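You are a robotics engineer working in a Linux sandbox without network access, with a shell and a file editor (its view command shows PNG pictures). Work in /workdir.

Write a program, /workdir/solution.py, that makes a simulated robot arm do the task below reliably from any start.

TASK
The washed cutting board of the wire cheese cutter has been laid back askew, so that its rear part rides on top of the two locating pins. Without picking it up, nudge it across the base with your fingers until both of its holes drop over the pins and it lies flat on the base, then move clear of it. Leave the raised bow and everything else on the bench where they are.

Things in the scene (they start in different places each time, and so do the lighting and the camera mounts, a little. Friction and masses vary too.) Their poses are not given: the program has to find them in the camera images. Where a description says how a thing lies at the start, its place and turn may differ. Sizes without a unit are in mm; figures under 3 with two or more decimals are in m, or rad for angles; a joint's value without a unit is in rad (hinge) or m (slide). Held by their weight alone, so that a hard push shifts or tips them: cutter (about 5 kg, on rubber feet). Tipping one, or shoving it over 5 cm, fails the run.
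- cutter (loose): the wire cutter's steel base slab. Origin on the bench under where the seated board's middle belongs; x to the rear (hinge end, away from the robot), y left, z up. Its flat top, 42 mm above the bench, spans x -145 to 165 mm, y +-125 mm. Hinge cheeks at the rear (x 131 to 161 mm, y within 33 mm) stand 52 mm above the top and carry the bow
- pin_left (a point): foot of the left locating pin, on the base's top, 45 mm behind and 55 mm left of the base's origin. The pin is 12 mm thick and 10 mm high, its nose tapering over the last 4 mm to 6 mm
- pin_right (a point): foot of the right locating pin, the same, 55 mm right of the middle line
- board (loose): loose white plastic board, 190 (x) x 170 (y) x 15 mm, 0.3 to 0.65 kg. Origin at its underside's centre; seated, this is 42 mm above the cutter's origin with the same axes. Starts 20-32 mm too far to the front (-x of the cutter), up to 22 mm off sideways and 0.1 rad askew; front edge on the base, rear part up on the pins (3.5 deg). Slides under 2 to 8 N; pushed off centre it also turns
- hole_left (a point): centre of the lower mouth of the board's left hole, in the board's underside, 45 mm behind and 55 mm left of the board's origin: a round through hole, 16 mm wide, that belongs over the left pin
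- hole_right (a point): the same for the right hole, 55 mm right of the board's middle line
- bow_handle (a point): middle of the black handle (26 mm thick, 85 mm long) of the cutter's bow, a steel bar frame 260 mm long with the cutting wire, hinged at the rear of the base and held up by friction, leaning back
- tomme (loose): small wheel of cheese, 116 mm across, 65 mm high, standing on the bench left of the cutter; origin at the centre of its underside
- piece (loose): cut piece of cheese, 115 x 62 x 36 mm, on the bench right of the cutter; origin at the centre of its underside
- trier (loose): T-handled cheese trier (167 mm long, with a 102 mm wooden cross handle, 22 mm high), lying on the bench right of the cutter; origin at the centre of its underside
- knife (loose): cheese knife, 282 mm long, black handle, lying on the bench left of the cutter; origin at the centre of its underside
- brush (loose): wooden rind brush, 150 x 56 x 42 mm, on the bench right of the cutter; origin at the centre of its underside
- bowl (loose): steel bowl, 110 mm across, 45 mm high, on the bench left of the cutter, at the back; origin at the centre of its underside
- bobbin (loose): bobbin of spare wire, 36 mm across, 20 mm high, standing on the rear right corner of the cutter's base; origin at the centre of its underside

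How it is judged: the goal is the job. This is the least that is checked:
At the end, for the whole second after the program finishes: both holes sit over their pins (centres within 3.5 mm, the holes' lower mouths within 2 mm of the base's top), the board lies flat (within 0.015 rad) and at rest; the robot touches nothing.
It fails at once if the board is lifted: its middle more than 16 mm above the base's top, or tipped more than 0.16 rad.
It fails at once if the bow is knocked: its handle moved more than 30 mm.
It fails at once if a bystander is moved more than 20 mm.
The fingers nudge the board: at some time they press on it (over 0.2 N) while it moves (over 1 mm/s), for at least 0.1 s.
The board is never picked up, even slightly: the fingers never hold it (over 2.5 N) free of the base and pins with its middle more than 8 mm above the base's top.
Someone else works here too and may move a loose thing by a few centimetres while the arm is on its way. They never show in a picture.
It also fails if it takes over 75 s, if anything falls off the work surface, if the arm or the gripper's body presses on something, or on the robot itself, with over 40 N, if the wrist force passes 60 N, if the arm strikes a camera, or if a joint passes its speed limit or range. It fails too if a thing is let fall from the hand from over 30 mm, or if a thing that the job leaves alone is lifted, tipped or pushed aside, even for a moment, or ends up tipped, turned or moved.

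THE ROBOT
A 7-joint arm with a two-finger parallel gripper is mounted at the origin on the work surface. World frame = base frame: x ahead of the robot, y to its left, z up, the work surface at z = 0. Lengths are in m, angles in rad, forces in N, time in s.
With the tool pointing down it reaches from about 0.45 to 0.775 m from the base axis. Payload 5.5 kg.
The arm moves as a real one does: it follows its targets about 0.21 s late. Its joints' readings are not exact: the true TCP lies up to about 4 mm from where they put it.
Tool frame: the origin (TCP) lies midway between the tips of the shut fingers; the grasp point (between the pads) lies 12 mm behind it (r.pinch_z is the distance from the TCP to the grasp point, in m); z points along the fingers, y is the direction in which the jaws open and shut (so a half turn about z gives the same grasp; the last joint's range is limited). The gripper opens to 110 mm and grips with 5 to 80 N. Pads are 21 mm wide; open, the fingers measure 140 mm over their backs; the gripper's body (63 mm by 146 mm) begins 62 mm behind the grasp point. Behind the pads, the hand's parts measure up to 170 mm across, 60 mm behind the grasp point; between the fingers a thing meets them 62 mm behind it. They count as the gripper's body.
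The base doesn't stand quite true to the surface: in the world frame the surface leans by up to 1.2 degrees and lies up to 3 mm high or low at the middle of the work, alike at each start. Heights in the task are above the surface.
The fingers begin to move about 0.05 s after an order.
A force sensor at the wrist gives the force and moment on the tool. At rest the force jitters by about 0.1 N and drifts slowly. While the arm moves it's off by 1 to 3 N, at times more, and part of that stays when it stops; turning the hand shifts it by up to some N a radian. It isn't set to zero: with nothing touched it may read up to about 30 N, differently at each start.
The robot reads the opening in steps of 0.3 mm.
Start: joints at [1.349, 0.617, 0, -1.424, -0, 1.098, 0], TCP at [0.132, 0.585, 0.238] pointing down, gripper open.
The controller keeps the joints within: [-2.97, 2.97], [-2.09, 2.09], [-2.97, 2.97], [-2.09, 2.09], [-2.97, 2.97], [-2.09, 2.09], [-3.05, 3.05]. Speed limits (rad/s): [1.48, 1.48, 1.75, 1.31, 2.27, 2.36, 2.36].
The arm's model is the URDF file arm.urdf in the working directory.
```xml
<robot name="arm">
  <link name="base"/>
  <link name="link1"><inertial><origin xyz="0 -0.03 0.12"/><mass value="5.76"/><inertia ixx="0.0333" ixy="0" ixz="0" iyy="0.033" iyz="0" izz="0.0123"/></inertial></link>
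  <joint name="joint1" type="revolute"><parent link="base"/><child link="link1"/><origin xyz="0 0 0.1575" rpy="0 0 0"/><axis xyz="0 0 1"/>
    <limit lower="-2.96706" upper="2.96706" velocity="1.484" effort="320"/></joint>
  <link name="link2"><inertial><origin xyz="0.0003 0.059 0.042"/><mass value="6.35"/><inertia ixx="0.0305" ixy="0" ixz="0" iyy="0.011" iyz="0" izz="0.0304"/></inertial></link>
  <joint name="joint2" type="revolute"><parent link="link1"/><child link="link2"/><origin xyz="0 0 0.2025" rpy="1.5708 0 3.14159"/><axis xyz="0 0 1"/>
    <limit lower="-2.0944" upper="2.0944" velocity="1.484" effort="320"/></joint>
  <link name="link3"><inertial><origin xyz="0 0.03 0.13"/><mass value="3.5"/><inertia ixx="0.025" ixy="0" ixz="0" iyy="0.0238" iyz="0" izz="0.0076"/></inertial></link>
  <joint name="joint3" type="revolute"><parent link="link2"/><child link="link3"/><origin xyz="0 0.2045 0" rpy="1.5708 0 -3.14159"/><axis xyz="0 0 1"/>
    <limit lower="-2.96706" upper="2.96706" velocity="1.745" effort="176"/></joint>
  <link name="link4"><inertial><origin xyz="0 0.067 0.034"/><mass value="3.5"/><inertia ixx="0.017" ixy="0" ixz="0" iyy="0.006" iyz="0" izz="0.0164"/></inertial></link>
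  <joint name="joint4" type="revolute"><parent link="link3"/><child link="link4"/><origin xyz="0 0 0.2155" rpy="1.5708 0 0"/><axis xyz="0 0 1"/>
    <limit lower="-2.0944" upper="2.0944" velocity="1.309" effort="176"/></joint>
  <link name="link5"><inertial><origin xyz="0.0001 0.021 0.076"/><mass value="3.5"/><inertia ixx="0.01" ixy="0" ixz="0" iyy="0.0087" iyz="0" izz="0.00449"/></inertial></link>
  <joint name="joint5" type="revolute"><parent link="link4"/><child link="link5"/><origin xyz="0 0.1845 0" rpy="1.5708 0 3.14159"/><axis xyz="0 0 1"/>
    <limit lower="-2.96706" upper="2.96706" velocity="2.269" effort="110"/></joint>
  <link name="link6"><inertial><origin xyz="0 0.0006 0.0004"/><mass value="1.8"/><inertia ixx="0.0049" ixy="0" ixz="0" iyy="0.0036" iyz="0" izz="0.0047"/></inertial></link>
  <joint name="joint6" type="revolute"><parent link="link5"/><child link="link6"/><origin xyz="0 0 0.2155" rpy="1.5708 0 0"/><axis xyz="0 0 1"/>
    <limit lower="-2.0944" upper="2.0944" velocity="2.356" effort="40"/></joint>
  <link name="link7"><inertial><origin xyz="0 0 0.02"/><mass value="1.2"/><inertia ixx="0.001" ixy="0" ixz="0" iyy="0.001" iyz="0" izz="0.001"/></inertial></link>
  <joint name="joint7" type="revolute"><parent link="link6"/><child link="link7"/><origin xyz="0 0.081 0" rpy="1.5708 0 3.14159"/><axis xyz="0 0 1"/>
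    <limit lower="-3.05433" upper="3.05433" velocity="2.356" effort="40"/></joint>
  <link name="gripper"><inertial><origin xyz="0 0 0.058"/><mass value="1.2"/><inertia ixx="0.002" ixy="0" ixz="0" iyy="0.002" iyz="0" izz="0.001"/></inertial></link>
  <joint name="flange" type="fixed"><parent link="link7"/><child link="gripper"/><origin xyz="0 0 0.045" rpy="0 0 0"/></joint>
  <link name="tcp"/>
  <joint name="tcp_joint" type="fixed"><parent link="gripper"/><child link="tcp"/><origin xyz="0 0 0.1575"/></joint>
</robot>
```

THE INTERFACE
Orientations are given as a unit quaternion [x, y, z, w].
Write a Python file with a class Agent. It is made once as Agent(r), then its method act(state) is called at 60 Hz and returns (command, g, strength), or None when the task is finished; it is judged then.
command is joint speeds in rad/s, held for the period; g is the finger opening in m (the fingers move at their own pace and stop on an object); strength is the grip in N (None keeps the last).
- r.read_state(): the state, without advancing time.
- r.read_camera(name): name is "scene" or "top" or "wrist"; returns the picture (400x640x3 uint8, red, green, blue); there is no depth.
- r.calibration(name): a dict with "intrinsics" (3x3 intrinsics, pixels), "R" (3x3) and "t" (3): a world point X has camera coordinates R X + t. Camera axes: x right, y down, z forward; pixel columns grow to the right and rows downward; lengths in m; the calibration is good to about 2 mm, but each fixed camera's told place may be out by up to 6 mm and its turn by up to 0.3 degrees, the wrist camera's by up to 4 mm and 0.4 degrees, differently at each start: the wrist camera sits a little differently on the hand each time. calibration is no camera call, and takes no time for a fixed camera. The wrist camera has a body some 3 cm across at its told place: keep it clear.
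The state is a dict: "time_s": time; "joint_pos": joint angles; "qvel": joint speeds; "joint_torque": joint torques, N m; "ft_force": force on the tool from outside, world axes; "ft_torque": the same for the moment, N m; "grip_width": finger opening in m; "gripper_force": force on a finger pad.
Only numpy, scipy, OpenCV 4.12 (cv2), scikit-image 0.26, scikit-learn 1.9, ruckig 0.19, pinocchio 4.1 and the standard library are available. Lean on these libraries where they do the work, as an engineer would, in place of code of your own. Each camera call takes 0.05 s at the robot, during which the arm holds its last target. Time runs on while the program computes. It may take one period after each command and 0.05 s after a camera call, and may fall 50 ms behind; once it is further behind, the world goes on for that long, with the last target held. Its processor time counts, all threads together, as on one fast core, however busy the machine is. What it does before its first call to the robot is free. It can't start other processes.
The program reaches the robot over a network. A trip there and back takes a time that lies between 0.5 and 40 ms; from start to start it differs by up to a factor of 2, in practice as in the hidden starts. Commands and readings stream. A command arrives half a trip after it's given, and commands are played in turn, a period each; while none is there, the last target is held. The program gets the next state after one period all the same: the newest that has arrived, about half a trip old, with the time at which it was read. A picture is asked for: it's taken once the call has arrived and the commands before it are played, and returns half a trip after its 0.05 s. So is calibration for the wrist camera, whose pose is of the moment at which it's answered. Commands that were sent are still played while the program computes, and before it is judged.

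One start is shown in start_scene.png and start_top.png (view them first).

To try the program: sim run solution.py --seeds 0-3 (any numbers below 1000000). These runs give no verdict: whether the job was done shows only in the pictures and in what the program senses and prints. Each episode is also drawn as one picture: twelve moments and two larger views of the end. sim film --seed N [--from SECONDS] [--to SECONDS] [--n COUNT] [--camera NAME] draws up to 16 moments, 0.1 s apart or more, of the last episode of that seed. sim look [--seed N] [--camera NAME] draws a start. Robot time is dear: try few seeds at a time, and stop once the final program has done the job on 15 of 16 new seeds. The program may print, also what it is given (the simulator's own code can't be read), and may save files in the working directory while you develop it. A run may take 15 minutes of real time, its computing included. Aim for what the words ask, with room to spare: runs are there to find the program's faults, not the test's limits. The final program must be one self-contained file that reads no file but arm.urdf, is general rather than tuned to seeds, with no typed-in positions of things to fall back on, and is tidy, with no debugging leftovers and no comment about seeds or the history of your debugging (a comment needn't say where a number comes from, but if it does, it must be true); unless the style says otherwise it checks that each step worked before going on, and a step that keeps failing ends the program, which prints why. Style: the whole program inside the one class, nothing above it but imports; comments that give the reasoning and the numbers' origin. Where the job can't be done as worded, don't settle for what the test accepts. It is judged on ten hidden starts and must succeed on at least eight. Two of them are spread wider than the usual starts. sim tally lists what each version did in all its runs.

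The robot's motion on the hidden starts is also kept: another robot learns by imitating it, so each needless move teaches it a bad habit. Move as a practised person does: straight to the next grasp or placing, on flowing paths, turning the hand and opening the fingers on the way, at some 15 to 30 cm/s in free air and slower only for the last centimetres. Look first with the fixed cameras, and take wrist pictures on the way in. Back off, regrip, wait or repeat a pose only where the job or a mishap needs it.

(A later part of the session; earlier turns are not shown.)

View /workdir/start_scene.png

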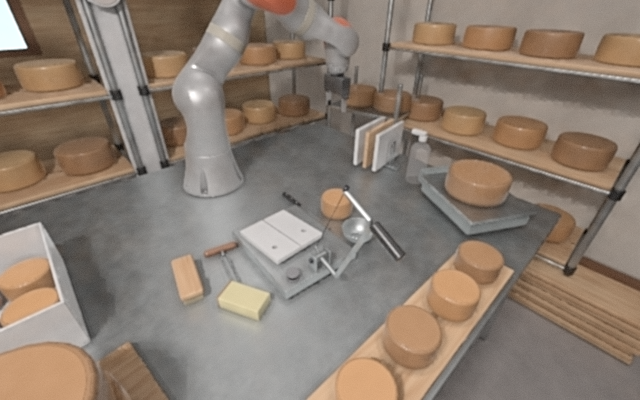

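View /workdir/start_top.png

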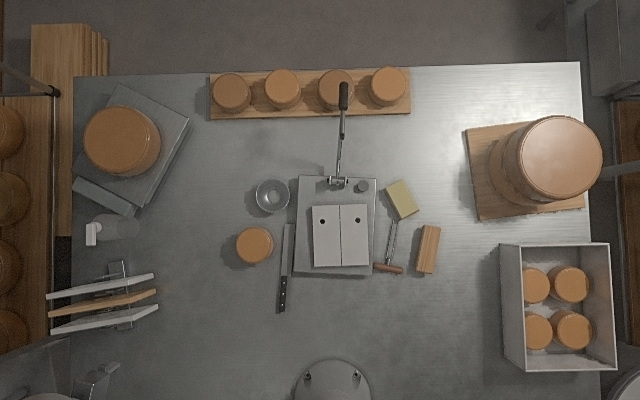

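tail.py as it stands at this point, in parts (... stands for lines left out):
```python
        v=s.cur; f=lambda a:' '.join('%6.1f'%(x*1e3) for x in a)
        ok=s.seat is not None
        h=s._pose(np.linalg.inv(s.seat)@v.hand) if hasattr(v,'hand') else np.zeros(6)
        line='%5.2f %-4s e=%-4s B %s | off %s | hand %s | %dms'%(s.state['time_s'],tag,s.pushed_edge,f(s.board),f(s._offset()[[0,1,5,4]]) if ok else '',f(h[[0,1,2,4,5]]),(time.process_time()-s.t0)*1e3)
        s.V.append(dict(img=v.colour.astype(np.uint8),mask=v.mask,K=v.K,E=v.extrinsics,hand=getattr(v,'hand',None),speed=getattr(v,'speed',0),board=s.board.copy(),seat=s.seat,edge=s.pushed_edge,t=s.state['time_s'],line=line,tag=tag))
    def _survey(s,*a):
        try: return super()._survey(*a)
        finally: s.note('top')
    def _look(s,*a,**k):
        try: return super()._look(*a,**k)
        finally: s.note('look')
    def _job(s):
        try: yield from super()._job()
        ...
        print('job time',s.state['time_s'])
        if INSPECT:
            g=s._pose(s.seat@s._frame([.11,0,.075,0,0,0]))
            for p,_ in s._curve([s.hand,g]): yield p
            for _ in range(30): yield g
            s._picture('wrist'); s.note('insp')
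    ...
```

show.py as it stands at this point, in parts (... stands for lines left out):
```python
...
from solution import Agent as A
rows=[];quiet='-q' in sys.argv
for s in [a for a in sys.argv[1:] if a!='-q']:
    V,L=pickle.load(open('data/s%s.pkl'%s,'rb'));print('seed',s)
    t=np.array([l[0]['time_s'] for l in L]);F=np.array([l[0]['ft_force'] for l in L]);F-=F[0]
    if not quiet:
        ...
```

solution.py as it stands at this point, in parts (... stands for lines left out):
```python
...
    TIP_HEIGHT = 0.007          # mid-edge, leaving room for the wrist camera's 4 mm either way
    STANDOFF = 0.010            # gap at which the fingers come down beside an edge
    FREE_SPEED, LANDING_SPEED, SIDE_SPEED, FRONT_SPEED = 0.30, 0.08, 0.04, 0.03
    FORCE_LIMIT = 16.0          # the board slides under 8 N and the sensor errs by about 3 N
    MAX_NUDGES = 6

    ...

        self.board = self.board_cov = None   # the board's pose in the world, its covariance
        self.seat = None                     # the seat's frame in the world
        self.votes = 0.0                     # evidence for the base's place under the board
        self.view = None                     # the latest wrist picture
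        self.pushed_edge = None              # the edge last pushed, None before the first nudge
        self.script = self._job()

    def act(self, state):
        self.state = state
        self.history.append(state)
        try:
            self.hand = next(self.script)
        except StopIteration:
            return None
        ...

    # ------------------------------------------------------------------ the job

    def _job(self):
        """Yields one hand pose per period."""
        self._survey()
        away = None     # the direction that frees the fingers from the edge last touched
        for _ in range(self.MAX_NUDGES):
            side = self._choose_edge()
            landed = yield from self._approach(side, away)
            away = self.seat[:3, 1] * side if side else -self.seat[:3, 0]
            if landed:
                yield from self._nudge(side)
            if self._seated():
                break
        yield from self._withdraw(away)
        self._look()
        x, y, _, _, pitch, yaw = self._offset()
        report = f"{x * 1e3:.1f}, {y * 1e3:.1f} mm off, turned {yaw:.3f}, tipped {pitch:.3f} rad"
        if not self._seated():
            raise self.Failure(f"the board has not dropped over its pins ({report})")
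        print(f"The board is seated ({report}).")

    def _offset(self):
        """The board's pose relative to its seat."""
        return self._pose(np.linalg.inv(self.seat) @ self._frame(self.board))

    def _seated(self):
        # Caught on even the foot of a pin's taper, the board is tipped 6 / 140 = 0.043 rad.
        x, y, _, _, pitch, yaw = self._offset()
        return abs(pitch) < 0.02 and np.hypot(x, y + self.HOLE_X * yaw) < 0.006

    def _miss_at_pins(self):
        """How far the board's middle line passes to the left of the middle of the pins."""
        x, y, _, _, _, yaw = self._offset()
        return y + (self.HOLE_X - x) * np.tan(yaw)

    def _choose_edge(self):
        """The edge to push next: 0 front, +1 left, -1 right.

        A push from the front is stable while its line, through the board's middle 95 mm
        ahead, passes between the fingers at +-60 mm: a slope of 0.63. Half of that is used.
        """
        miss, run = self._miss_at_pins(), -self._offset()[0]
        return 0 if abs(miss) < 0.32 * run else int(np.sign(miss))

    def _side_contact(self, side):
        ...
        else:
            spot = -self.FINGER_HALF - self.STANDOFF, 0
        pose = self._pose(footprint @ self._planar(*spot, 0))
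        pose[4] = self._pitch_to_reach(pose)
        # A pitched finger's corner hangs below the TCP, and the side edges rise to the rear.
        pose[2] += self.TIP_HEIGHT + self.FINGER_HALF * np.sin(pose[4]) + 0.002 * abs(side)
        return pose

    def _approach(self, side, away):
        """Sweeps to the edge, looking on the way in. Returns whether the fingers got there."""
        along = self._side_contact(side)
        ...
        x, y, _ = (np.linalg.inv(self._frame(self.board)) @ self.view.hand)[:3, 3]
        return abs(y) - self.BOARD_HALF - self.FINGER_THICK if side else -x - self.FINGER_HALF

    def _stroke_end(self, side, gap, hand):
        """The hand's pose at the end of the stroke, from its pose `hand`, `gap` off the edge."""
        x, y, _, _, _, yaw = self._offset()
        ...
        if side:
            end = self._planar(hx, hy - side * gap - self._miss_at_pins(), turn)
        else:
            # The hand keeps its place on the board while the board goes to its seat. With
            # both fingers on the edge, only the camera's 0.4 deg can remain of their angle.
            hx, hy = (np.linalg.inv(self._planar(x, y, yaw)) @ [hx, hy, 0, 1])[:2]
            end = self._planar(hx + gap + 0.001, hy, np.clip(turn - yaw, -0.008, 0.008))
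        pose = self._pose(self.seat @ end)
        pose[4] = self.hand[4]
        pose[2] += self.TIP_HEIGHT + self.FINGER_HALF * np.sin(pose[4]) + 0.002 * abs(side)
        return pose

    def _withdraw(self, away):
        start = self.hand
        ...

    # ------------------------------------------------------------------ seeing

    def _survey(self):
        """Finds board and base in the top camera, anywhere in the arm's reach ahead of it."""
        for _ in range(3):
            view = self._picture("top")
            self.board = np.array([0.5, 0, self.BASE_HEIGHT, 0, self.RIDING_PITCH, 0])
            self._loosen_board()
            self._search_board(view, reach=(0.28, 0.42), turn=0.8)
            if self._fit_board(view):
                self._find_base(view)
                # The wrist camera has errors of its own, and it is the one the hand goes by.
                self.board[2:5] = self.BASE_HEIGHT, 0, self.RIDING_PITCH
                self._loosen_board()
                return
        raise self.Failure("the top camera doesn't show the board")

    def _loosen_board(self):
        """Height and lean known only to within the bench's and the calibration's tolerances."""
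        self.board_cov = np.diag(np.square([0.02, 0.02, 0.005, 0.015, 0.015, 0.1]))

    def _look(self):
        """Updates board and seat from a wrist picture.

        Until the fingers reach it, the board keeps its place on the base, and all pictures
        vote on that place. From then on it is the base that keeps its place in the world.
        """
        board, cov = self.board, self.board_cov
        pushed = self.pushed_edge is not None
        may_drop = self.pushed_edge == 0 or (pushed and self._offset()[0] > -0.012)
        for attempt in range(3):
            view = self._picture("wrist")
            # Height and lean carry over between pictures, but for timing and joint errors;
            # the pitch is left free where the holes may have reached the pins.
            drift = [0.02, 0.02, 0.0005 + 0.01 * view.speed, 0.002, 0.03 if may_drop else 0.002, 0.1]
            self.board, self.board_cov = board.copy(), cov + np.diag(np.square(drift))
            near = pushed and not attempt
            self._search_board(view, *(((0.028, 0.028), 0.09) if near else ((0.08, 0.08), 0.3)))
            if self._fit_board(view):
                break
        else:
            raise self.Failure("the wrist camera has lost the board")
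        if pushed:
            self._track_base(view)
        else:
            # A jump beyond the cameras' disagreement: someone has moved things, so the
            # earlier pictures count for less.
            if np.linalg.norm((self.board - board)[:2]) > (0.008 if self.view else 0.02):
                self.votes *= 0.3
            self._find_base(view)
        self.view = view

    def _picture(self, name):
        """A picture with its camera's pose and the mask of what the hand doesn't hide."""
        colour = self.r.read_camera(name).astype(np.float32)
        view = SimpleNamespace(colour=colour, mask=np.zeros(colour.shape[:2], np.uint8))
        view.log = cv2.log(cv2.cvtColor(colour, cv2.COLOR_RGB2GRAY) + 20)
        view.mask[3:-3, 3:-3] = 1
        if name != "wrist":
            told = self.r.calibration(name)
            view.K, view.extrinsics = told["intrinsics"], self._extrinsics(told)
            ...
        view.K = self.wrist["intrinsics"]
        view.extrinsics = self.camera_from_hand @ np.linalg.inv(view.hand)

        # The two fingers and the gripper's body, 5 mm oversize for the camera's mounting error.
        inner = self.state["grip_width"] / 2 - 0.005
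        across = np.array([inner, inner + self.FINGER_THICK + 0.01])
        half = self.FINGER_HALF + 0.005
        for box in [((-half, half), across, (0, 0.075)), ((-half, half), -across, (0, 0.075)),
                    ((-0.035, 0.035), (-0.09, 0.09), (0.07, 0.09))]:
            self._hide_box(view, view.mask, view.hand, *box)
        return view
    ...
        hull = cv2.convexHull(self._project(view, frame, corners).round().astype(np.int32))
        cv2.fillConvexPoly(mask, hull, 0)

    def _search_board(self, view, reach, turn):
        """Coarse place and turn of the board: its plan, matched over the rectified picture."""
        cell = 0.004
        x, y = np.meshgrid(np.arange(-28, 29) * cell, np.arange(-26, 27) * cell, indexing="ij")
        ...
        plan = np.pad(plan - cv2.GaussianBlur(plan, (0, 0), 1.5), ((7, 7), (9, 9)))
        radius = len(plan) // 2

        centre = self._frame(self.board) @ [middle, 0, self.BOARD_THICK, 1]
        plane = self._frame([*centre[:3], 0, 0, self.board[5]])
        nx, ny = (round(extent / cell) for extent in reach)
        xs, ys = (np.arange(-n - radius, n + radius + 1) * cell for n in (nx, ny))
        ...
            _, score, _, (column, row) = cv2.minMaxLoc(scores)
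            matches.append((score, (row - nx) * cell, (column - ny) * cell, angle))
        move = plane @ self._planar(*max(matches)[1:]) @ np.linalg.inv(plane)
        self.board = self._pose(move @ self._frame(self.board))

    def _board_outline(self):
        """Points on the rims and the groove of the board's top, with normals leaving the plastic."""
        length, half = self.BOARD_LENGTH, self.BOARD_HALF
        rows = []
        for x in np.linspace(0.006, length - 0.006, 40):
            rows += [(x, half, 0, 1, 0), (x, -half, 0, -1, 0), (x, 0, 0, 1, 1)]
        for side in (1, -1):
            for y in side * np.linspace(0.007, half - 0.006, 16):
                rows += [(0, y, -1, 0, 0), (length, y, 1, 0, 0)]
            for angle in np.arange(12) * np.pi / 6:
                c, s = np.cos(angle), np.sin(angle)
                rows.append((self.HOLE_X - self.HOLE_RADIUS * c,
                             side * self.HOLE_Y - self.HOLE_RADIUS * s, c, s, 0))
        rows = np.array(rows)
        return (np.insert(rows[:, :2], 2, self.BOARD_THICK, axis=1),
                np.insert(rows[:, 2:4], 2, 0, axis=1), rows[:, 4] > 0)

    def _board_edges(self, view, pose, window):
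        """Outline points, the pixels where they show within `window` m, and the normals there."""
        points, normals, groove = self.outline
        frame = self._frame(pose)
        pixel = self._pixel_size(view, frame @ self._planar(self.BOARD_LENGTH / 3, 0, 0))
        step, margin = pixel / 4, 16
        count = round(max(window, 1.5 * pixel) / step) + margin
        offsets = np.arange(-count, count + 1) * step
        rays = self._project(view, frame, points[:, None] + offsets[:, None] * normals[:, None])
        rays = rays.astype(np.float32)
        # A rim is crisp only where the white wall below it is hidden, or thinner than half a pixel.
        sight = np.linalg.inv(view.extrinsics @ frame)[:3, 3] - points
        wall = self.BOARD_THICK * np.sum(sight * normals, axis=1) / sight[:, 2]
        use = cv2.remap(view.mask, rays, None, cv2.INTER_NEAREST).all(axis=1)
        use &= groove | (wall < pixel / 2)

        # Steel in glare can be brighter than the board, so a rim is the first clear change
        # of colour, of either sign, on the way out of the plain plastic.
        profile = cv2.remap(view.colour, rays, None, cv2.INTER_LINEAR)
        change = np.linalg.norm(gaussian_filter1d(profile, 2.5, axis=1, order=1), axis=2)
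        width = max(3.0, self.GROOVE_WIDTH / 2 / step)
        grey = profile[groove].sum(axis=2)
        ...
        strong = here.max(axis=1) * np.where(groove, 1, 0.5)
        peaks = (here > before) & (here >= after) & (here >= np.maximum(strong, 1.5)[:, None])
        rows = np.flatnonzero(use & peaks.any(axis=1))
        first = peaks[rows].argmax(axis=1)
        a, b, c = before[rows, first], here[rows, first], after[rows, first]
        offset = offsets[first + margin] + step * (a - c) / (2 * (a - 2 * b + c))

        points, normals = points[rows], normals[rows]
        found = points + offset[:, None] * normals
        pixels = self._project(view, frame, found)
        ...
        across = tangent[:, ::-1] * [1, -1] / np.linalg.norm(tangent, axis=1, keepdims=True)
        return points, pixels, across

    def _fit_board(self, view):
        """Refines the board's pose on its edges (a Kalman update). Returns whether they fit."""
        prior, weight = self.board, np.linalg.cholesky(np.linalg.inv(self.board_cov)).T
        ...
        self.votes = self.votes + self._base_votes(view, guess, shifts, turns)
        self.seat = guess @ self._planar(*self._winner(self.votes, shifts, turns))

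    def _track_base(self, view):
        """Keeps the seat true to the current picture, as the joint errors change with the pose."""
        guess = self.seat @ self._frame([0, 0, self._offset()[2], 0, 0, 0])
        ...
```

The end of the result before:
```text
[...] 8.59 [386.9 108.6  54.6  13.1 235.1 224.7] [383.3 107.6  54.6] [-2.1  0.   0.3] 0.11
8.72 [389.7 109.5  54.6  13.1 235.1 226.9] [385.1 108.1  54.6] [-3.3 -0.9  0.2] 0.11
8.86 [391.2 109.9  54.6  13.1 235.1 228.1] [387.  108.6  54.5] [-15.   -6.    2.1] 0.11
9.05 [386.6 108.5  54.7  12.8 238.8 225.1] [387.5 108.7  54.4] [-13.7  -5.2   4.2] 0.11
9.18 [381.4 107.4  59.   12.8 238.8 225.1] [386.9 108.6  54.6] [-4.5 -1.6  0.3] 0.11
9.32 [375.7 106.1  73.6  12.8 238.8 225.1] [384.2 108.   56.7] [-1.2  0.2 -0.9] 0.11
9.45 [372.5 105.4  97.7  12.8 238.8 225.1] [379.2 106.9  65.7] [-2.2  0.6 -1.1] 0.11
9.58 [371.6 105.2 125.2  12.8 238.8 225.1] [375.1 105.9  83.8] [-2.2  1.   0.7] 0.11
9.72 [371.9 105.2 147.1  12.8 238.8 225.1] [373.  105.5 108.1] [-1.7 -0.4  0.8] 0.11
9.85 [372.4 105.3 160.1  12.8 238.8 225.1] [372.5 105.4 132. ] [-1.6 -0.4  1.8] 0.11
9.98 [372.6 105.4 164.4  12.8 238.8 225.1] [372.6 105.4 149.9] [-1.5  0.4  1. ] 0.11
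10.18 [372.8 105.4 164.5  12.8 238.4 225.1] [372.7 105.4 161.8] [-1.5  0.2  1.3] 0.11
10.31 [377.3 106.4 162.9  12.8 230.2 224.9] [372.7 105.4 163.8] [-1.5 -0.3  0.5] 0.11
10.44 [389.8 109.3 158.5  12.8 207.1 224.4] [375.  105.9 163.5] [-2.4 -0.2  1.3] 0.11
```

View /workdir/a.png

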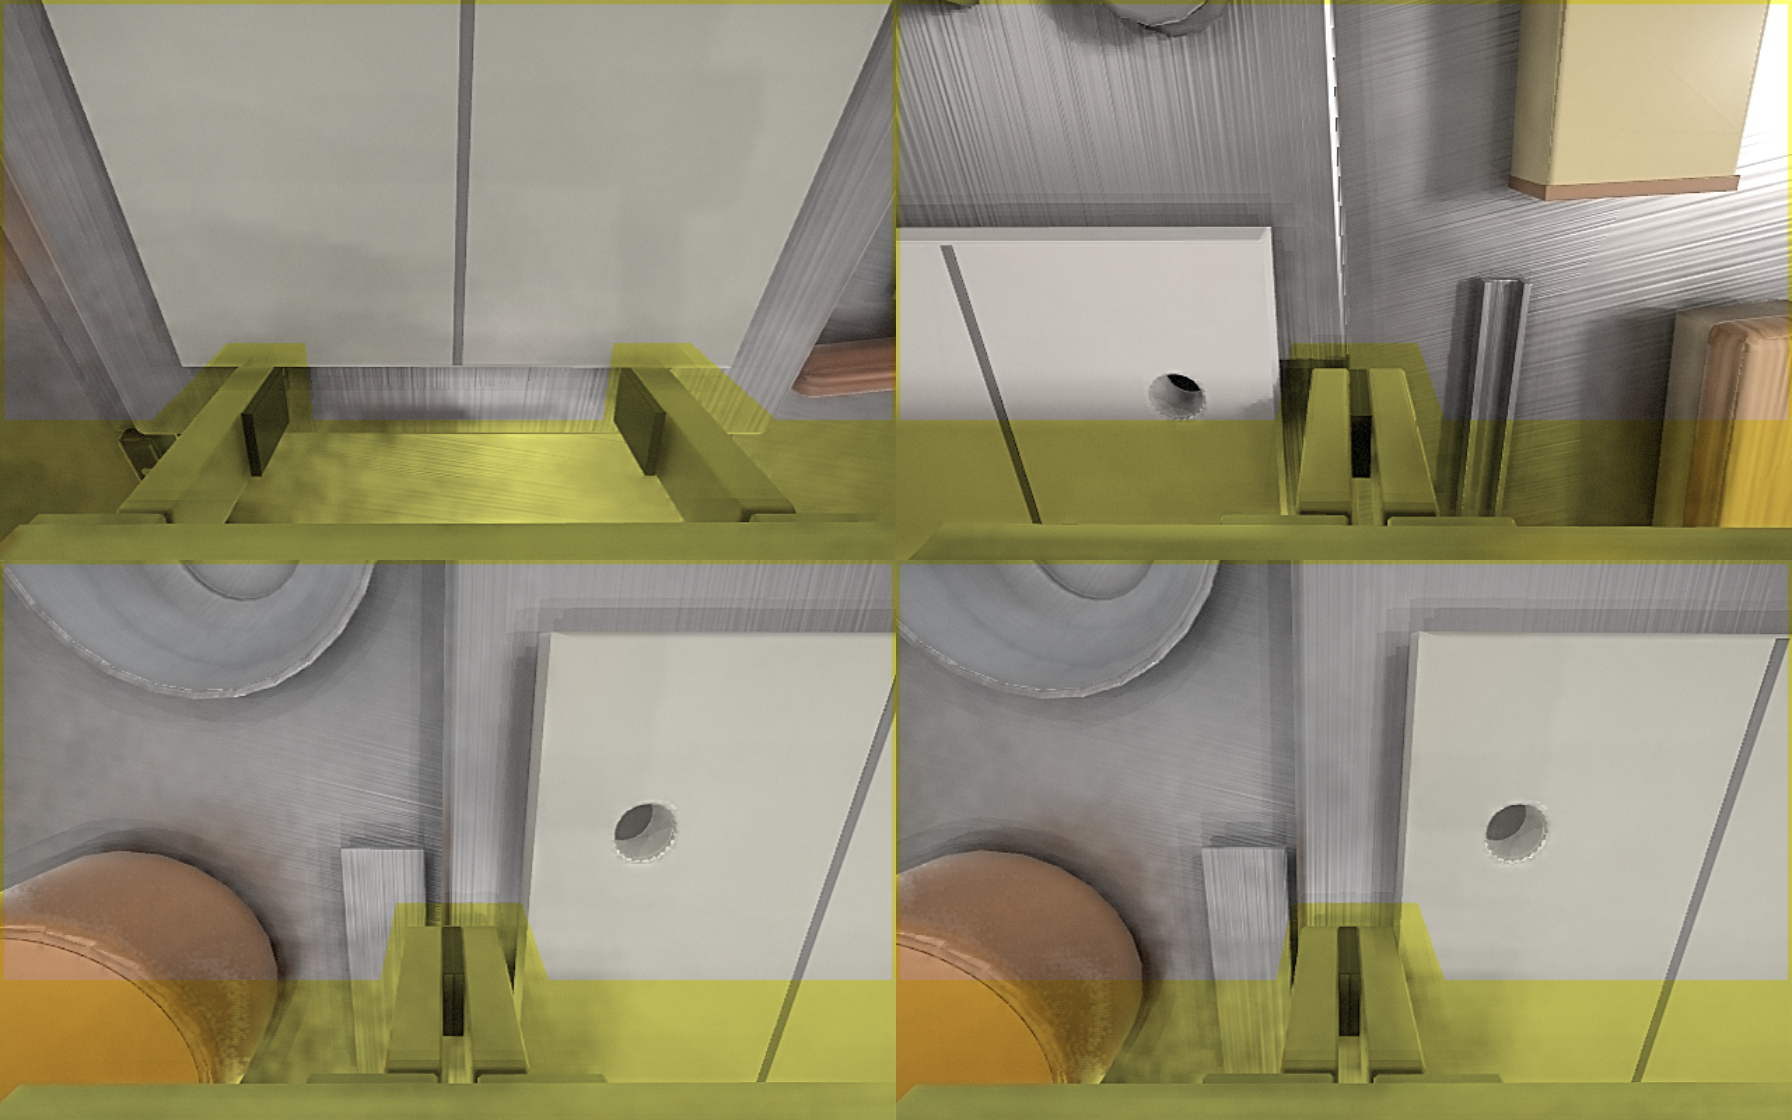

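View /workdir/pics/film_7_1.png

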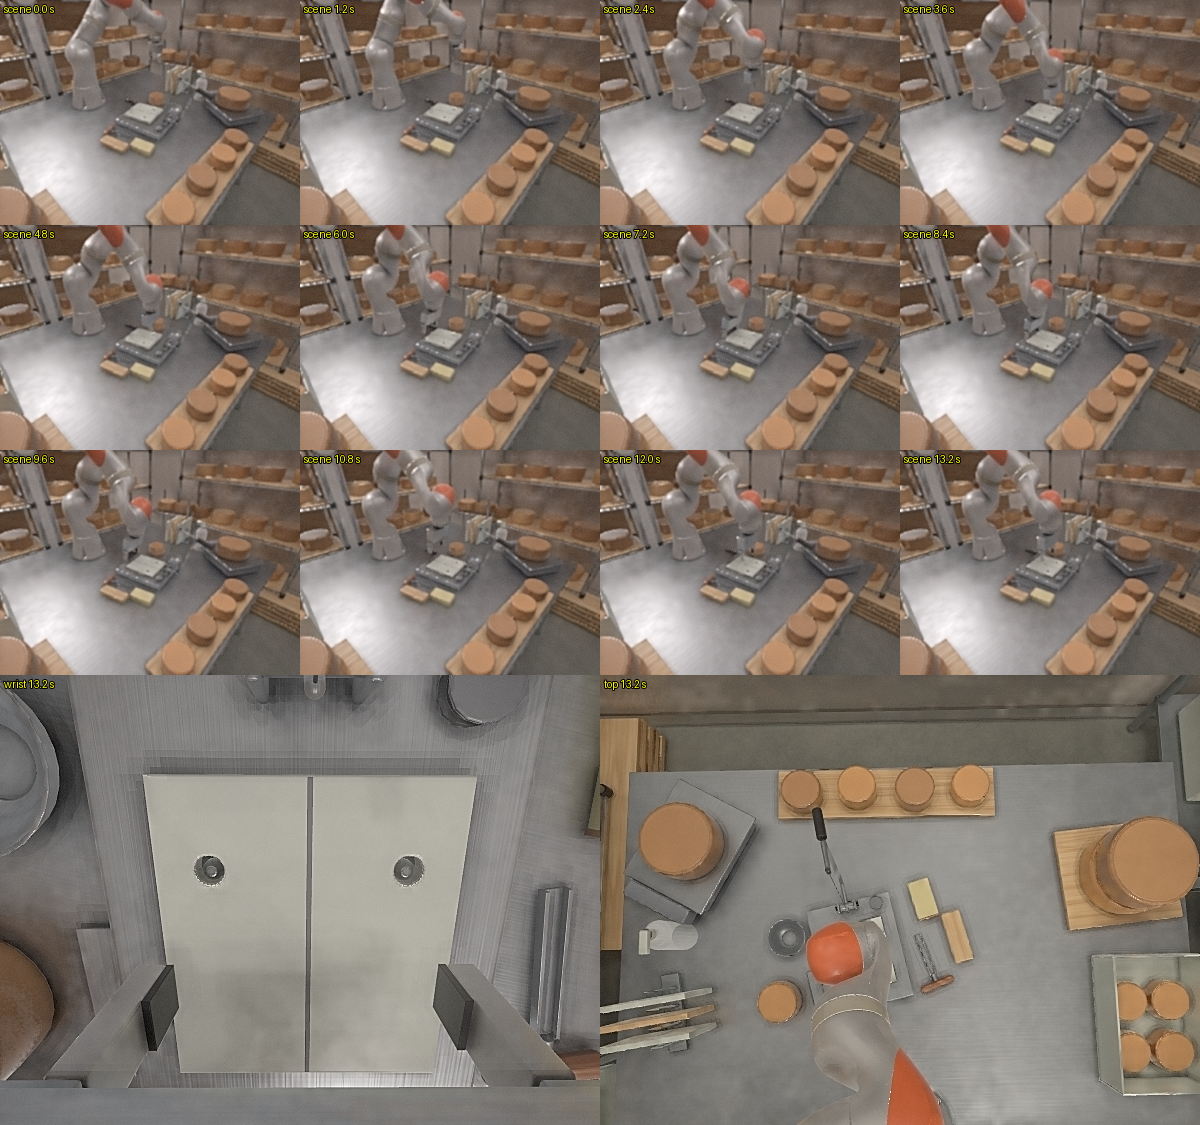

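```bash
cd /workdir; python3 - <<'E'
s=open('solution.py').read()
def rep(a,b):
    global s
    assert s.count(a)==1,(s.count(a),a)
    s=s.replace(a,b)
def block(a,b,new):
    global s
    i=s.index(a);j=s.index(b,i);s=s[:i]+new+s[j:]
rep("FORCE_LIMIT = 16.0 ","FORCE_LIMIT = 12.0 ")
block("        self.votes = 0.0  ","    def act",'''        self.votes = 0.0                     # evidence for the base's place under the board
        self.counting = iter(())             # a count of such votes, under way
        self.view = None                     # the latest wrist picture that showed the board
        self.script = self._job()

''')
rep('''        self.history.append(state)
        try:''','''        self.history.append(state)
        next(self.counting, None)
        try:''')
block("    def _job","    def _offset",'''    def _job(self):
        """Yields one hand pose per period. Usually: one side nudge if needed, one from the front."""
        self._survey()
        away = None     # the direction that frees the fingers from the edge last approached
        fresh = True    # the base's place under the board is still being voted on
        for _ in range(self.MAX_NUDGES):
            side = self._choose_edge()
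            landed = yield from self._approach(side, away, fresh)
            away = self.seat[:3, 1] * side if side else -self.seat[:3, 0]
            if not landed:
                continue
            yield from self._nudge(side)
            # Past the pins, only a push on the rear edge would help, and the bow is in the way.
            if self._seated() or self._offset()[0] > self.HOLE_RADIUS:
                break
            # A front stroke should have seated the board: if not, measure the base anew.
            fresh, self.votes = not side, 0.0
        yield from self._withdraw(away)
        if not any(self._look() for _ in range(3)):
            raise self.Failure("the wrist camera can't find the board for the final check")
        x, y, _, _, pitch, yaw = self._offset()
        report = f"{x * 1e3:.1f}, {y * 1e3:.1f} mm off, turned {yaw:.3f}, tipped {pitch:.3f} rad"
        if not self._seated():
            raise self.Failure(f"the board has not dropped over its pins ({report})")
        print(f"The board is seated ({report}).")

''')
block("    def _seated","    def _miss_at_pins",'''    def _seated(self):
        """Near its seat the board can lie flat only with both pins in its holes.

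        Caught on even the foot of a pin's taper, it is still tipped 6 / 140 = 0.043 rad.
        """
        x, y, _, _, pitch, _ = self._offset()
        return abs(pitch) < 0.025 and np.hypot(x, y) < 0.015

''')
rep('''    def _choose_edge(self):''','''    def _choose_edge(self, slope=0.32):''')
rep("a slope of 0.63. Half of that is used.","a slope of 0.63. Plans allow half of it.")
rep("abs(miss) < 0.32 * run","abs(miss) < slope * run")
rep('''        pose[4] = self._pitch_to_reach(pose)
        # A pitched finger's corner hangs below the TCP, and the side edges rise to the rear.
        pose[2] += self.TIP_HEIGHT + self.FINGER_HALF * np.sin(pose[4]) + 0.002 * abs(side)
        return pose
''','''        return self._at_edge_height(pose, self._pitch_to_reach(pose), side)

    def _at_edge_height(self, pose, pitch, side):
        """Raises a pose on the base's top to where the fingertips meet the board's edge."""
        # A pitched finger's corner hangs below the TCP, and the side edges rise to the rear.
        height = self.TIP_HEIGHT + self.FINGER_HALF * np.sin(pitch) + 0.002 * abs(side)
        return self._shift(np.r_[pose[:4], pitch, pose[5]], height)
''')
block("    def _approach","    def _stroke_end",'''    def _approach(self, side, away, fresh):
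        """Sweeps to the edge, looking on the way in. Returns whether the fingers got there."""
        along = self._side_contact(side)
        start, goal = self.hand, self._landing(side, along)
        opening = 0.0 if side else self.OPEN
        if away is None:
            # Stay high over the bench and bow outward where the chord passes near the robot.
            middle = (start + goal) / 2
            middle[:2] *= max(1, 0.47 / np.hypot(*middle[:2]))
            middle[2] = start[2]
            leaving = [middle]
        else:
            # Leave the edge before rising, so as not to drag it up, and hop over the corner.
            leaving = [self._shift(start, 0.01, 0.015 * away), self._shift(start, 0.09, 0.005 * away)]
        # A fresh vote needs views from high enough to show the base on both sides of the board.
        heights, looks = ([0.20, 0.10], [0.16, 0.09, 0.035]) if fresh else ([0.05, 0.06], [0.035])
        points = [start, *leaving, *(self._shift(goal, height) for height in heights), goal]

        rest_force = self._force()
        easing, correction = np.zeros((2, 6))
        for pose, left in self._curve(points, landing=self.LANDING):
            # The fingers may move once above the board's raised rear, 27 mm over the base.
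            if self._measured_hand()[2] > goal[2] + 0.025:
                self.opening = opening
            if looks and left < looks[0]:
                looks.pop(0)
                seen = self._look(vote=fresh)
                rest_force = self._force()
                # Don't come down blind, nor at an edge that has turned out to be the wrong one.
                if not looks and not (seen and side == self._choose_edge(0.1 if side else 0.5)):
                    return False
            # New measurements are eased in. The landing waits for them, and for the fingers.
            for _ in range(round(3 / self.DT)):
                wanted = self._landing(side, along) - goal
                easing += 0.2 * (wanted - easing)
                correction += 0.2 * (easing - correction)
                yield pose + correction
                aimed = np.linalg.norm((wanted - correction)[:3]) < 0.005
                if left > self.LANDING or (aimed and abs(self.state["grip_width"] - opening) < 0.03):
                    break
            else:
                raise self.Failure("the fingers don't reach the opening ordered")
            if left < self.LANDING and self._force()[2] - rest_force[2] > self.FORCE_LIMIT / 2:
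                yield self._measured_hand()
                return False
        return self._look() and np.hypot(*(self._landing(side, along) - self.hand)[:2]) < 0.008

    def _nudge(self, side):
        """One slow stroke, its end point corrected by a picture every centimetre or so."""
        before, rest_force = self.board, self._force()
        # A side stroke needn't be exact, so it is checked before the arm has quite stopped.
        top_speed, still = (self.SIDE_SPEED, 0.012) if side else (self.FRONT_SPEED, 0.004)
        target = self._stroke_end(side, self.STANDOFF, self.hand)
        speed = unseen = 0.0
        checks = 0
        for _ in range(round(6 / self.DT)):
            if np.linalg.norm(self._force() - rest_force) > self.FORCE_LIMIT:
                yield self._measured_hand()
                break
            left = np.linalg.norm((target - self.hand)[:3])
            speed = min(top_speed, speed + 0.2 * self.DT, np.sqrt(2 * 0.1 * left))
            step = min(left, speed * self.DT)
            unseen += step
            yield self.hand + (target - self.hand) * (step / left if left > step else 1)

            arrived = left < 1e-4 and self._hand_speed() < still
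            if not (arrived or (unseen > 0.01 and left > 0.002)):
                continue
            unseen = 0.0
            checks += arrived
            if self._look(pushing=side):
                # Once the edge gives way, the fingers are on it, whatever the calibration says.
                gap = self._gap(side, self.board, self.view)
                touching = gap - self._gap(side, before, self.view) > 0.0015
                gap = 0.0 if touching else max(gap, 0.001)
                target = self._stroke_end(side, gap, self._pose(self.view.hand))
            there = np.hypot(*(target - self.hand)[:2]) < 0.0005
            lined_up = side and self._choose_edge(0.2) != side
            if self._seated() or checks == 3 or (arrived and (there or lined_up)):
                return
        self._look(pushing=side)

    def _gap(self, side, board, view):
        """Nominal distance from the fingers, as they were in `view`, to an edge of `board`."""
        x, y, _ = (np.linalg.inv(self._frame(board)) @ view.hand)[:3, 3]
        return side * y - self.BOARD_HALF - self.FINGER_THICK if side else -x - self.FINGER_HALF

''')
rep('''        pose = self._pose(self.seat @ end)
        pose[4] = self.hand[4]
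        pose[2] += self.TIP_HEIGHT + self.FINGER_HALF * np.sin(pose[4]) + 0.002 * abs(side)
        return pose
''','''        return self._at_edge_height(self._pose(self.seat @ end), self.hand[4], side)
''')
rep('''            # The hand keeps its place on the board while the board goes to its seat. With
            # both fingers on the edge, only the camera's 0.4 deg can remain of their angle.
''','''            # The hand keeps its place on the board while the board goes to its seat, and 0.5 mm
            # into the holes' 2 mm of play. With both fingers on the edge, only the camera's
            # 0.4 deg can remain of the angle between hand and board.
''')
rep("hx + gap + 0.001","hx + gap + 0.0005")
block("    def _survey","    def _picture",'''    def _survey(self):
        """Finds board and base in the top camera, anywhere in the arm's reach ahead of it."""
        # Height and lean are known to within the bench's and the calibration's tolerances.
        self.board_cov = np.diag(np.square([0.02, 0.02, 0.005, 0.015, 0.015, 0.1]))
        workspace = np.array([0.5, 0, self.BASE_HEIGHT, 0, self.RIDING_PITCH, 0])
        for _ in range(3):
            view = self._picture("top")
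            guess = self._search_board(view, workspace, reach=(0.32, 0.42), turn=0.8)
            fit = self._fit_board(view, guess, self.board_cov)
            if fit.support:
                # Its covariance isn't kept: the hand goes by the wrist camera, whose errors differ.
                self.board = fit.pose
                deque(self._vote_on_base(view), maxlen=0)
                return
        raise self.Failure("the top camera doesn't show the board")

    def _look(self, vote=False, pushing=None):
        """Updates board and seat from a wrist picture. Returns whether it showed the board.

        Until the fingers reach it, the board keeps its place on the base, and all pictures
        `vote` on that place. While they are `pushing` an edge, it is the base that stays put.
        """
        deque(self.counting, maxlen=0)
        view = self._picture("wrist")
        expected = self._frame(self.board)
        if pushing is not None:
            shove = max(0.0, -self._gap(pushing, self.board, view))
            expected = expected @ self._planar(0 if pushing else shove, -pushing * shove, 0)
        expected = self._pose(expected)
        reach, turn = (0.08, 0.3) if pushing is None else (0.012, 0.06)
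        guesses = expected, self._search_board(view, expected, (reach, reach), turn)

        # Height and lean carry over between pictures, but for timing and joint errors.
        # The pitch is left free once the holes are near enough to the pins to drop.
        may_drop = (np.linalg.inv(self.seat) @ self._frame(expected))[0, 3] > -0.012
        drift = [0.02, 0.02, 0.0005 + 0.01 * view.speed, 0.002, 0.04 if may_drop else 0.003, 0.1]
        cov = self.board_cov + np.diag(np.square(drift))
        fit = max((self._fit_board(view, guess, cov) for guess in guesses), key=lambda f: f.support)
        if not fit.support:
            return False

        # A jump beyond the cameras' disagreement, with no finger on the board, means that
        # someone has moved things: the base most likely went along, but old votes count less.
        jump = np.hypot(*(fit.pose - self.board)[:2])
        moved = pushing is None and jump > (0.008 if self.view else 0.02)
        if moved:
            self.votes *= 0.3
        if moved or vote:
            self.seat = self._frame(fit.pose) @ np.linalg.inv(self._frame(self.board)) @ self.seat
        self.board, self.board_cov, self.view = fit.pose, fit.cov, view
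        if vote:
            self.counting = self._vote_on_base(view)
        else:
            self._track_base(view)
        return True

''')
rep("((-0.035, 0.035), (-0.09, 0.09), (0.07, 0.09))","((-0.035, 0.035), (-0.09, 0.09), (0.07, 0.075))")
rep("5 mm oversize for","oversize for")
rep("def _search_board(self, view, reach, turn):","def _search_board(self, view, around, reach, turn):")
rep('"""Coarse place and turn of the board: its plan, matched over the rectified picture."""','"""Coarse pose of the board: its plan, matched over the rectified picture `around` a pose."""')
rep("centre = self._frame(self.board) @","centre = self._frame(around) @")
rep("0, 0, self.board[5]])","0, 0, around[5]])")
rep("self.board = self._pose(move @ self._frame(self.board))","return self._pose(move @ self._frame(around))")
block("    def _board_outline","        # Steel in glare",'''    def _board_outline(self):
        """Points on the board's top rims and groove, their normals out of the plastic, their kind."""
        length, half = self.BOARD_LENGTH, self.BOARD_HALF
        rows = []
        for x in np.linspace(0.006, length - 0.006, 40):
            rows += [(x, half, 0, 1, "edge"), (x, -half, 0, -1, "edge"), (x, 0, 0, 1, "groove")]
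        for side in (1, -1):
            for y in side * np.linspace(0.007, half - 0.006, 16):
                rows += [(0, y, -1, 0, "edge"), (length, y, 1, 0, "edge")]
            for angle in np.arange(12) * np.pi / 6:
                c, s = np.cos(angle), np.sin(angle)
                rows.append((self.HOLE_X - self.HOLE_RADIUS * c,
                             side * self.HOLE_Y - self.HOLE_RADIUS * s, c, s, "hole"))
        x, y, nx, ny, kind = map(np.array, zip(*rows))
        return np.c_[x, y, np.full_like(x, self.BOARD_THICK)], np.c_[nx, ny, np.zeros_like(x)], kind

    def _board_edges(self, view, pose, window):
        """Outline points, the pixels where they show within `window` m, and the normals there."""
        points, normals, kind = self.outline
        groove = kind == "groove"
        frame = self._frame(pose)
        pixel = self._pixel_size(view, frame @ self._planar(self.BOARD_LENGTH / 3, 0, 0))
        # Where the white wall below a rim is in view, the crisp edge is the wall's foot.
        sight = np.linalg.inv(view.extrinsics @ frame)[:3, 3] - points
        wall = self.BOARD_THICK * np.sum(sight * normals, axis=1) / sight[:, 2]
        foot = (wall > pixel / 2) & ~groove
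        points = points - np.outer(foot, [0, 0, self.BOARD_THICK])

        step, margin = pixel / 4, 16
        count = round(max(window, 1.5 * pixel) / step) + margin
        offsets = np.arange(-count, count + 1) * step
        rays = self._project(view, frame, points[:, None] + offsets[:, None] * normals[:, None])
        rays = rays.astype(np.float32)
        use = cv2.remap(view.mask, rays, None, cv2.INTER_NEAREST).all(axis=1)
        use &= ~(foot & (kind == "hole"))

''')
rep('''        # of colour, of either sign, on the way out of the plain plastic.''','''        # of colour, of either sign, on the way out of the plain plastic; a wall's foot is the last.''')
block("        first = peaks[rows]","        points, normals = points[rows]",'''        peaks = peaks[rows]
        at = np.where(foot[rows], peaks.cumsum(axis=1).argmax(axis=1), peaks.argmax(axis=1))
        a, b, c = before[rows, at], here[rows, at], after[rows, at]
        offset = offsets[at + margin] + step * (a - c) / (2 * (a - 2 * b + c))

''')
block("    def _fit_board","    def _track_base",'''    def _fit_board(self, view, prior, cov):
        """Refines a pose on the board's edges (a Kalman update). No `support` means no fit."""
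        weight = np.linalg.cholesky(np.linalg.inv(cov)).T
        pose = prior
        for window, tolerance in ((0.007, 3.0), (0.002, 0.5)):
            points, pixels, across = self._board_edges(view, pose, window)
            if len(points) < 25:
                return SimpleNamespace(support=0)

            def misfit(p):
                return np.sum((self._project(view, self._frame(p), points) - pixels) * across, axis=1)

            def cost(p):
                # Cauchy loss on the edges alone, so that shadows and glints are ignored.
                e = misfit(p) / tolerance
                return np.r_[0.5 * np.sign(e) * np.sqrt(np.log1p(e * e)), weight @ (p - prior)]

            fit = least_squares(cost, pose, x_scale="jac", ftol=1e-3, max_nfev=15)
            pose = fit.x
        # Most edge points must agree, and enough must face each way to fix both x and y.
        agree = abs(misfit(pose)) < 0.8
        weakest = np.linalg.eigvalsh(across[agree].T @ across[agree])[0]
        support = agree.sum() if agree.mean() > 0.6 and weakest > 5 else 0
        return SimpleNamespace(support=support, pose=pose, cov=np.linalg.inv(fit.jac.T @ fit.jac))

    def _vote_on_base(self, view):
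        """Places the seat under the untouched board, by the votes of all pictures so far.

        A generator: the count is spread over several periods, so that the arm needn't wait.
        """
        footprint = self._frame(self.board) @ self._frame([0, 0, 0, 0, -self.RIDING_PITCH, 0])
        # Centred on the middle of the task's 20 to 32 mm, and well beyond all its ranges.
        guess = footprint @ self._planar(0.026, 0, 0)
        shifts, turns = np.arange(-90, 91) * 0.0005, np.arange(-40, 41) * 0.004
        votes = []
        for some_turns in np.array_split(turns, 6):
            votes.append(self._base_votes(view, guess, shifts, some_turns))
            yield
        self.votes = self.votes + np.concatenate(votes, axis=1)
        self.seat = guess @ self._planar(*self._winner(self.votes, shifts, turns))

''')
open('solution.py','w').write(s)
t=open('tail.py').read()
t=t.replace("s.pushed_edge","s.edge").replace("s.L=[];","s.L=[]; s.edge=None; s.sup=[];")
t=t.replace('''        try: return super()._look(*a,**k)
        finally: s.note('look')''','''        s.edge=k.get('pushing'); s.sup=[]; s.kw=k
        ok=super()._look(*a,**k); s.note(('vote' if k.get('vote') else 'look') if ok else 'LOST'); s.V[-1]['kw']=k; s.V[-1]['w']=s.state['grip_width']
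        if not ok: print('LOST at',s.state['time_s'])
        return ok
    def _fit_board(s,*a):
        f=super()._fit_board(*a); s.sup.append(int(f.support)); return f
    def _nudge(s,side):
        a=s._offset()[[0,1,5]]*1e3; yield from super()._nudge(side); print('nudge',side,a.round(1),'->',(s._offset()[[0,1,5,4]]*1e3).round(1))
    def _approach(s,*a):
        ok=yield from super()._approach(*a)
        if not ok: print('approach aborted',s.state['time_s'])
        return ok''')
t=t.replace("        s.V.append(","        line+=' '+str(s.sup)\n        s.V.append(").replace("s._curve([s.hand,g])","s._curve([s.hand,s._shift(s.hand,.1),g])")
open('tail.py','w').write(t)
E
cat > replay.py <<'E'
# re-run the vision on logged pictures
import sys,pickle,numpy as np,cv2,time
from collections import deque
from solution import Agent
np.set_printoptions(precision=1,suppress=True,linewidth=170)
class R:
    def read_state(s):return dict(time_s=0,joint_pos=np.zeros(7),grip_width=s.v.get('w',0 if s.shut else .11))
    def read_camera(s,n):return s.v['img']
    def calibration(s,n):return dict(intrinsics=s.v['K'],R=s.v['E'][:3,:3],t=s.v['E'][:3,3])
class A(Agent):
    def _hand_frame(s,q):return s.r.v['hand']
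    def _hand_speed(s):return s.r.v['speed']
    def _fit_board(s,*a):
        f=super()._fit_board(*a); s.sup.append(int(f.support)); return f
def run(n,cb=None,verbose=True):
    V,L=pickle.load(open('data/s%s.pkl'%n,'rb'));r=R();r.v=V[1];r.shut=0;a=A(r)
    for v in V:
        r.v=v;a.sup=[];t=time.process_time();r.shut=min(L,key=lambda l:abs(l[0]['time_s']-v['t']))[0]['grip_width']<.05
        if v['tag']=='top':ok=a._survey()
        else:ok=a._look(**v.get('kw',{} if v['tag']=='insp' else dict(vote=v['edge'] is None,pushing=v['edge'] if v['hand'][2,3]<.07 else None)))
        t=time.process_time()-t;deque(a.counting,maxlen=0)
        if verbose:print(n,'%.2f'%v['t'],v['tag'],ok,a.board*1e3,a._offset()[[0,1,5,4]]*1e3,a.sup,int(t*1e3))
        if cb:cb(a,v,ok)
    return a
if __name__=='__main__':
    for n in sys.argv[1:]:run(n)
E
OMP_NUM_THREADS=1 python3 replay.py 0 1 2
```

```text
0 0.01 top None [ 460.9   -0.5   45.     0.5  -63.  -237.3] [-21.    2.7  12.  -61. ] [208] 100
0 2.54 look True [ 449.3  -11.7   31.8  -20.6  -55.  -240.4] [-21.    1.7  12.  -61. ] [0, 82] 38
0 2.97 look True [ 450.6   -6.9   40.2   -7.   -54.9 -241.2] [-21.    2.8   8.  -61. ] [77, 77] 41
0 3.42 look True [ 451.1   -4.9   44.    14.   -52.5 -240.4] [-21.5   3.9   4.  -61. ] [95, 95] 37
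0 4.17 look True [ 451.4   -5.4   44.1   18.9  -52.5 -243.2] [-21.2   4.    0.5 -61. ] [79, 82] 30
0 4.67 look True [ 451.5   -5.6   44.    19.6  -54.1 -243.2] [-21.    4.1   2.8 -62.6] [76, 76] 31
0 5.09 look True [ 455.4   -7.2   44.    20.2  -54.5 -244.2] [-16.9   2.7   1.7 -63. ] [80, 80] 26
0 5.95 look True [ 471.3  -14.3   44.    20.3    9.7 -253.1] [ 0.3  0.  -5.8  1.1] [80, 80] 25
0 7.12 look True [ 471.   -13.3   44.5   20.5   11.1 -252.2] [-0.3  0.8 -4.1  2.5] [101, 101] 31
0 8.88 insp True [ 471.4  -13.1   44.6   20.9    7.3 -252.2] [ 0.1  0.6 -4.1 -1.3] [109, 109] 29
1 0.01 top None [364.6 127.7  42.3   4.  -64.1 234.8] [-27.5  14.5   0.  -61. ] [204] 77
1 1.88 look True [362.8 116.4  43.8  11.5 -60.9 227.2] [-27.   13.3   8.  -61. ] [71, 123] 29
1 2.28 look True [363.2 117.4  43.8  13.2 -59.2 226.4] [-27.   13.3   8.  -61. ] [150, 150] 26
1 2.76 look True [364.  117.8  44.3  13.6 -59.9 226.6] [-27.   13.3   8.  -61. ] [75, 75] 28
1 3.48 look True [364.5 117.8  44.3  13.  -60.  225.4] [-26.5  13.3   6.8 -61.2] [49, 49] 20
1 3.92 look True [364.6 117.1  44.5  12.1 -60.3 227.7] [-26.5  12.6   9.1 -61.4] [41, 41] 21
1 4.62 look True [365.7 110.9  44.3  11.1 -60.6 223.4] [-26.9   6.2   4.8 -61.8] [47, 47] 20
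1 5.82 look True [366.  112.   44.8  15.6 -59.8 219.2] [-26.9   7.3  -0.9 -61. ] [93, 93] 34
1 6.47 look True [366.3 111.8  45.1  16.2 -59.4 218.4] [-26.7   6.7   2.  -60.6] [69, 71] 28
1 6.97 look True [366.6 111.8  45.1  16.3 -58.9 218.5] [-25.9   6.    2.9 -60.1] [73, 67] 31
1 7.40 look True [373.7 111.9  45.2  16.3 -60.3 217. ] [-19.    4.7   0.6 -61.6] [69, 69] 29
1 7.85 look True [385.  111.8  45.2  16.7 -64.9 216.6] [ -7.9   2.5   1.8 -66.1] [72, 72] 28
1 8.41 look True [395.6 111.3  45.2  16.6   1.9 211.8] [ 2.3 -0.4 -3.9  0.6] [70, 0] 28
1 8.97 look True [397.5 111.8  45.2  16.9   0.8 218.1] [ 4.2 -1.   2.4 -0.4] [79, 75] 24
1 10.12 look True [397.2 112.   44.9  17.7   0.9 223.7] [ 3.8 -0.1  5.  -0.2] [70, 70] 32
1 11.89 insp True [395.9 112.1  44.9  18.1   0.4 218. ] [ 2.5 -0.4 -0.7 -0.8] [109, 109] 32
2 0.01 top None [ 434.   -23.9   43.3    0.2  -62.  -250.5] [-24.   -9.8 -48.  -61. ] [208] 74
2 3.17 look True [ 421.8  -27.3   41.8   15.2  -61.9 -264.2] [-24. -10. -40. -61.] [106, 158] 29
2 3.59 look True [ 421.9  -26.3   41.9   18.1  -58.2 -263.8] [-24.   -9.5 -40.  -61. ] [138, 138] 29
2 4.05 look True [ 422.5  -25.2   41.4   18.3  -56.7 -263.1] [-24.   -9.5 -40.  -61. ] [84, 84] 28
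2 4.89 look True [ 422.8  -25.    41.8   18.5  -58.1 -263.2] [-23.8  -9.2 -40.1 -62.4] [41, 41] 19
2 6.65 insp True [ 420.1  -18.    42.    16.1  -56.4 -204.7] [-27.9  -2.6  16.9 -59.6] [39, 91] 33
```

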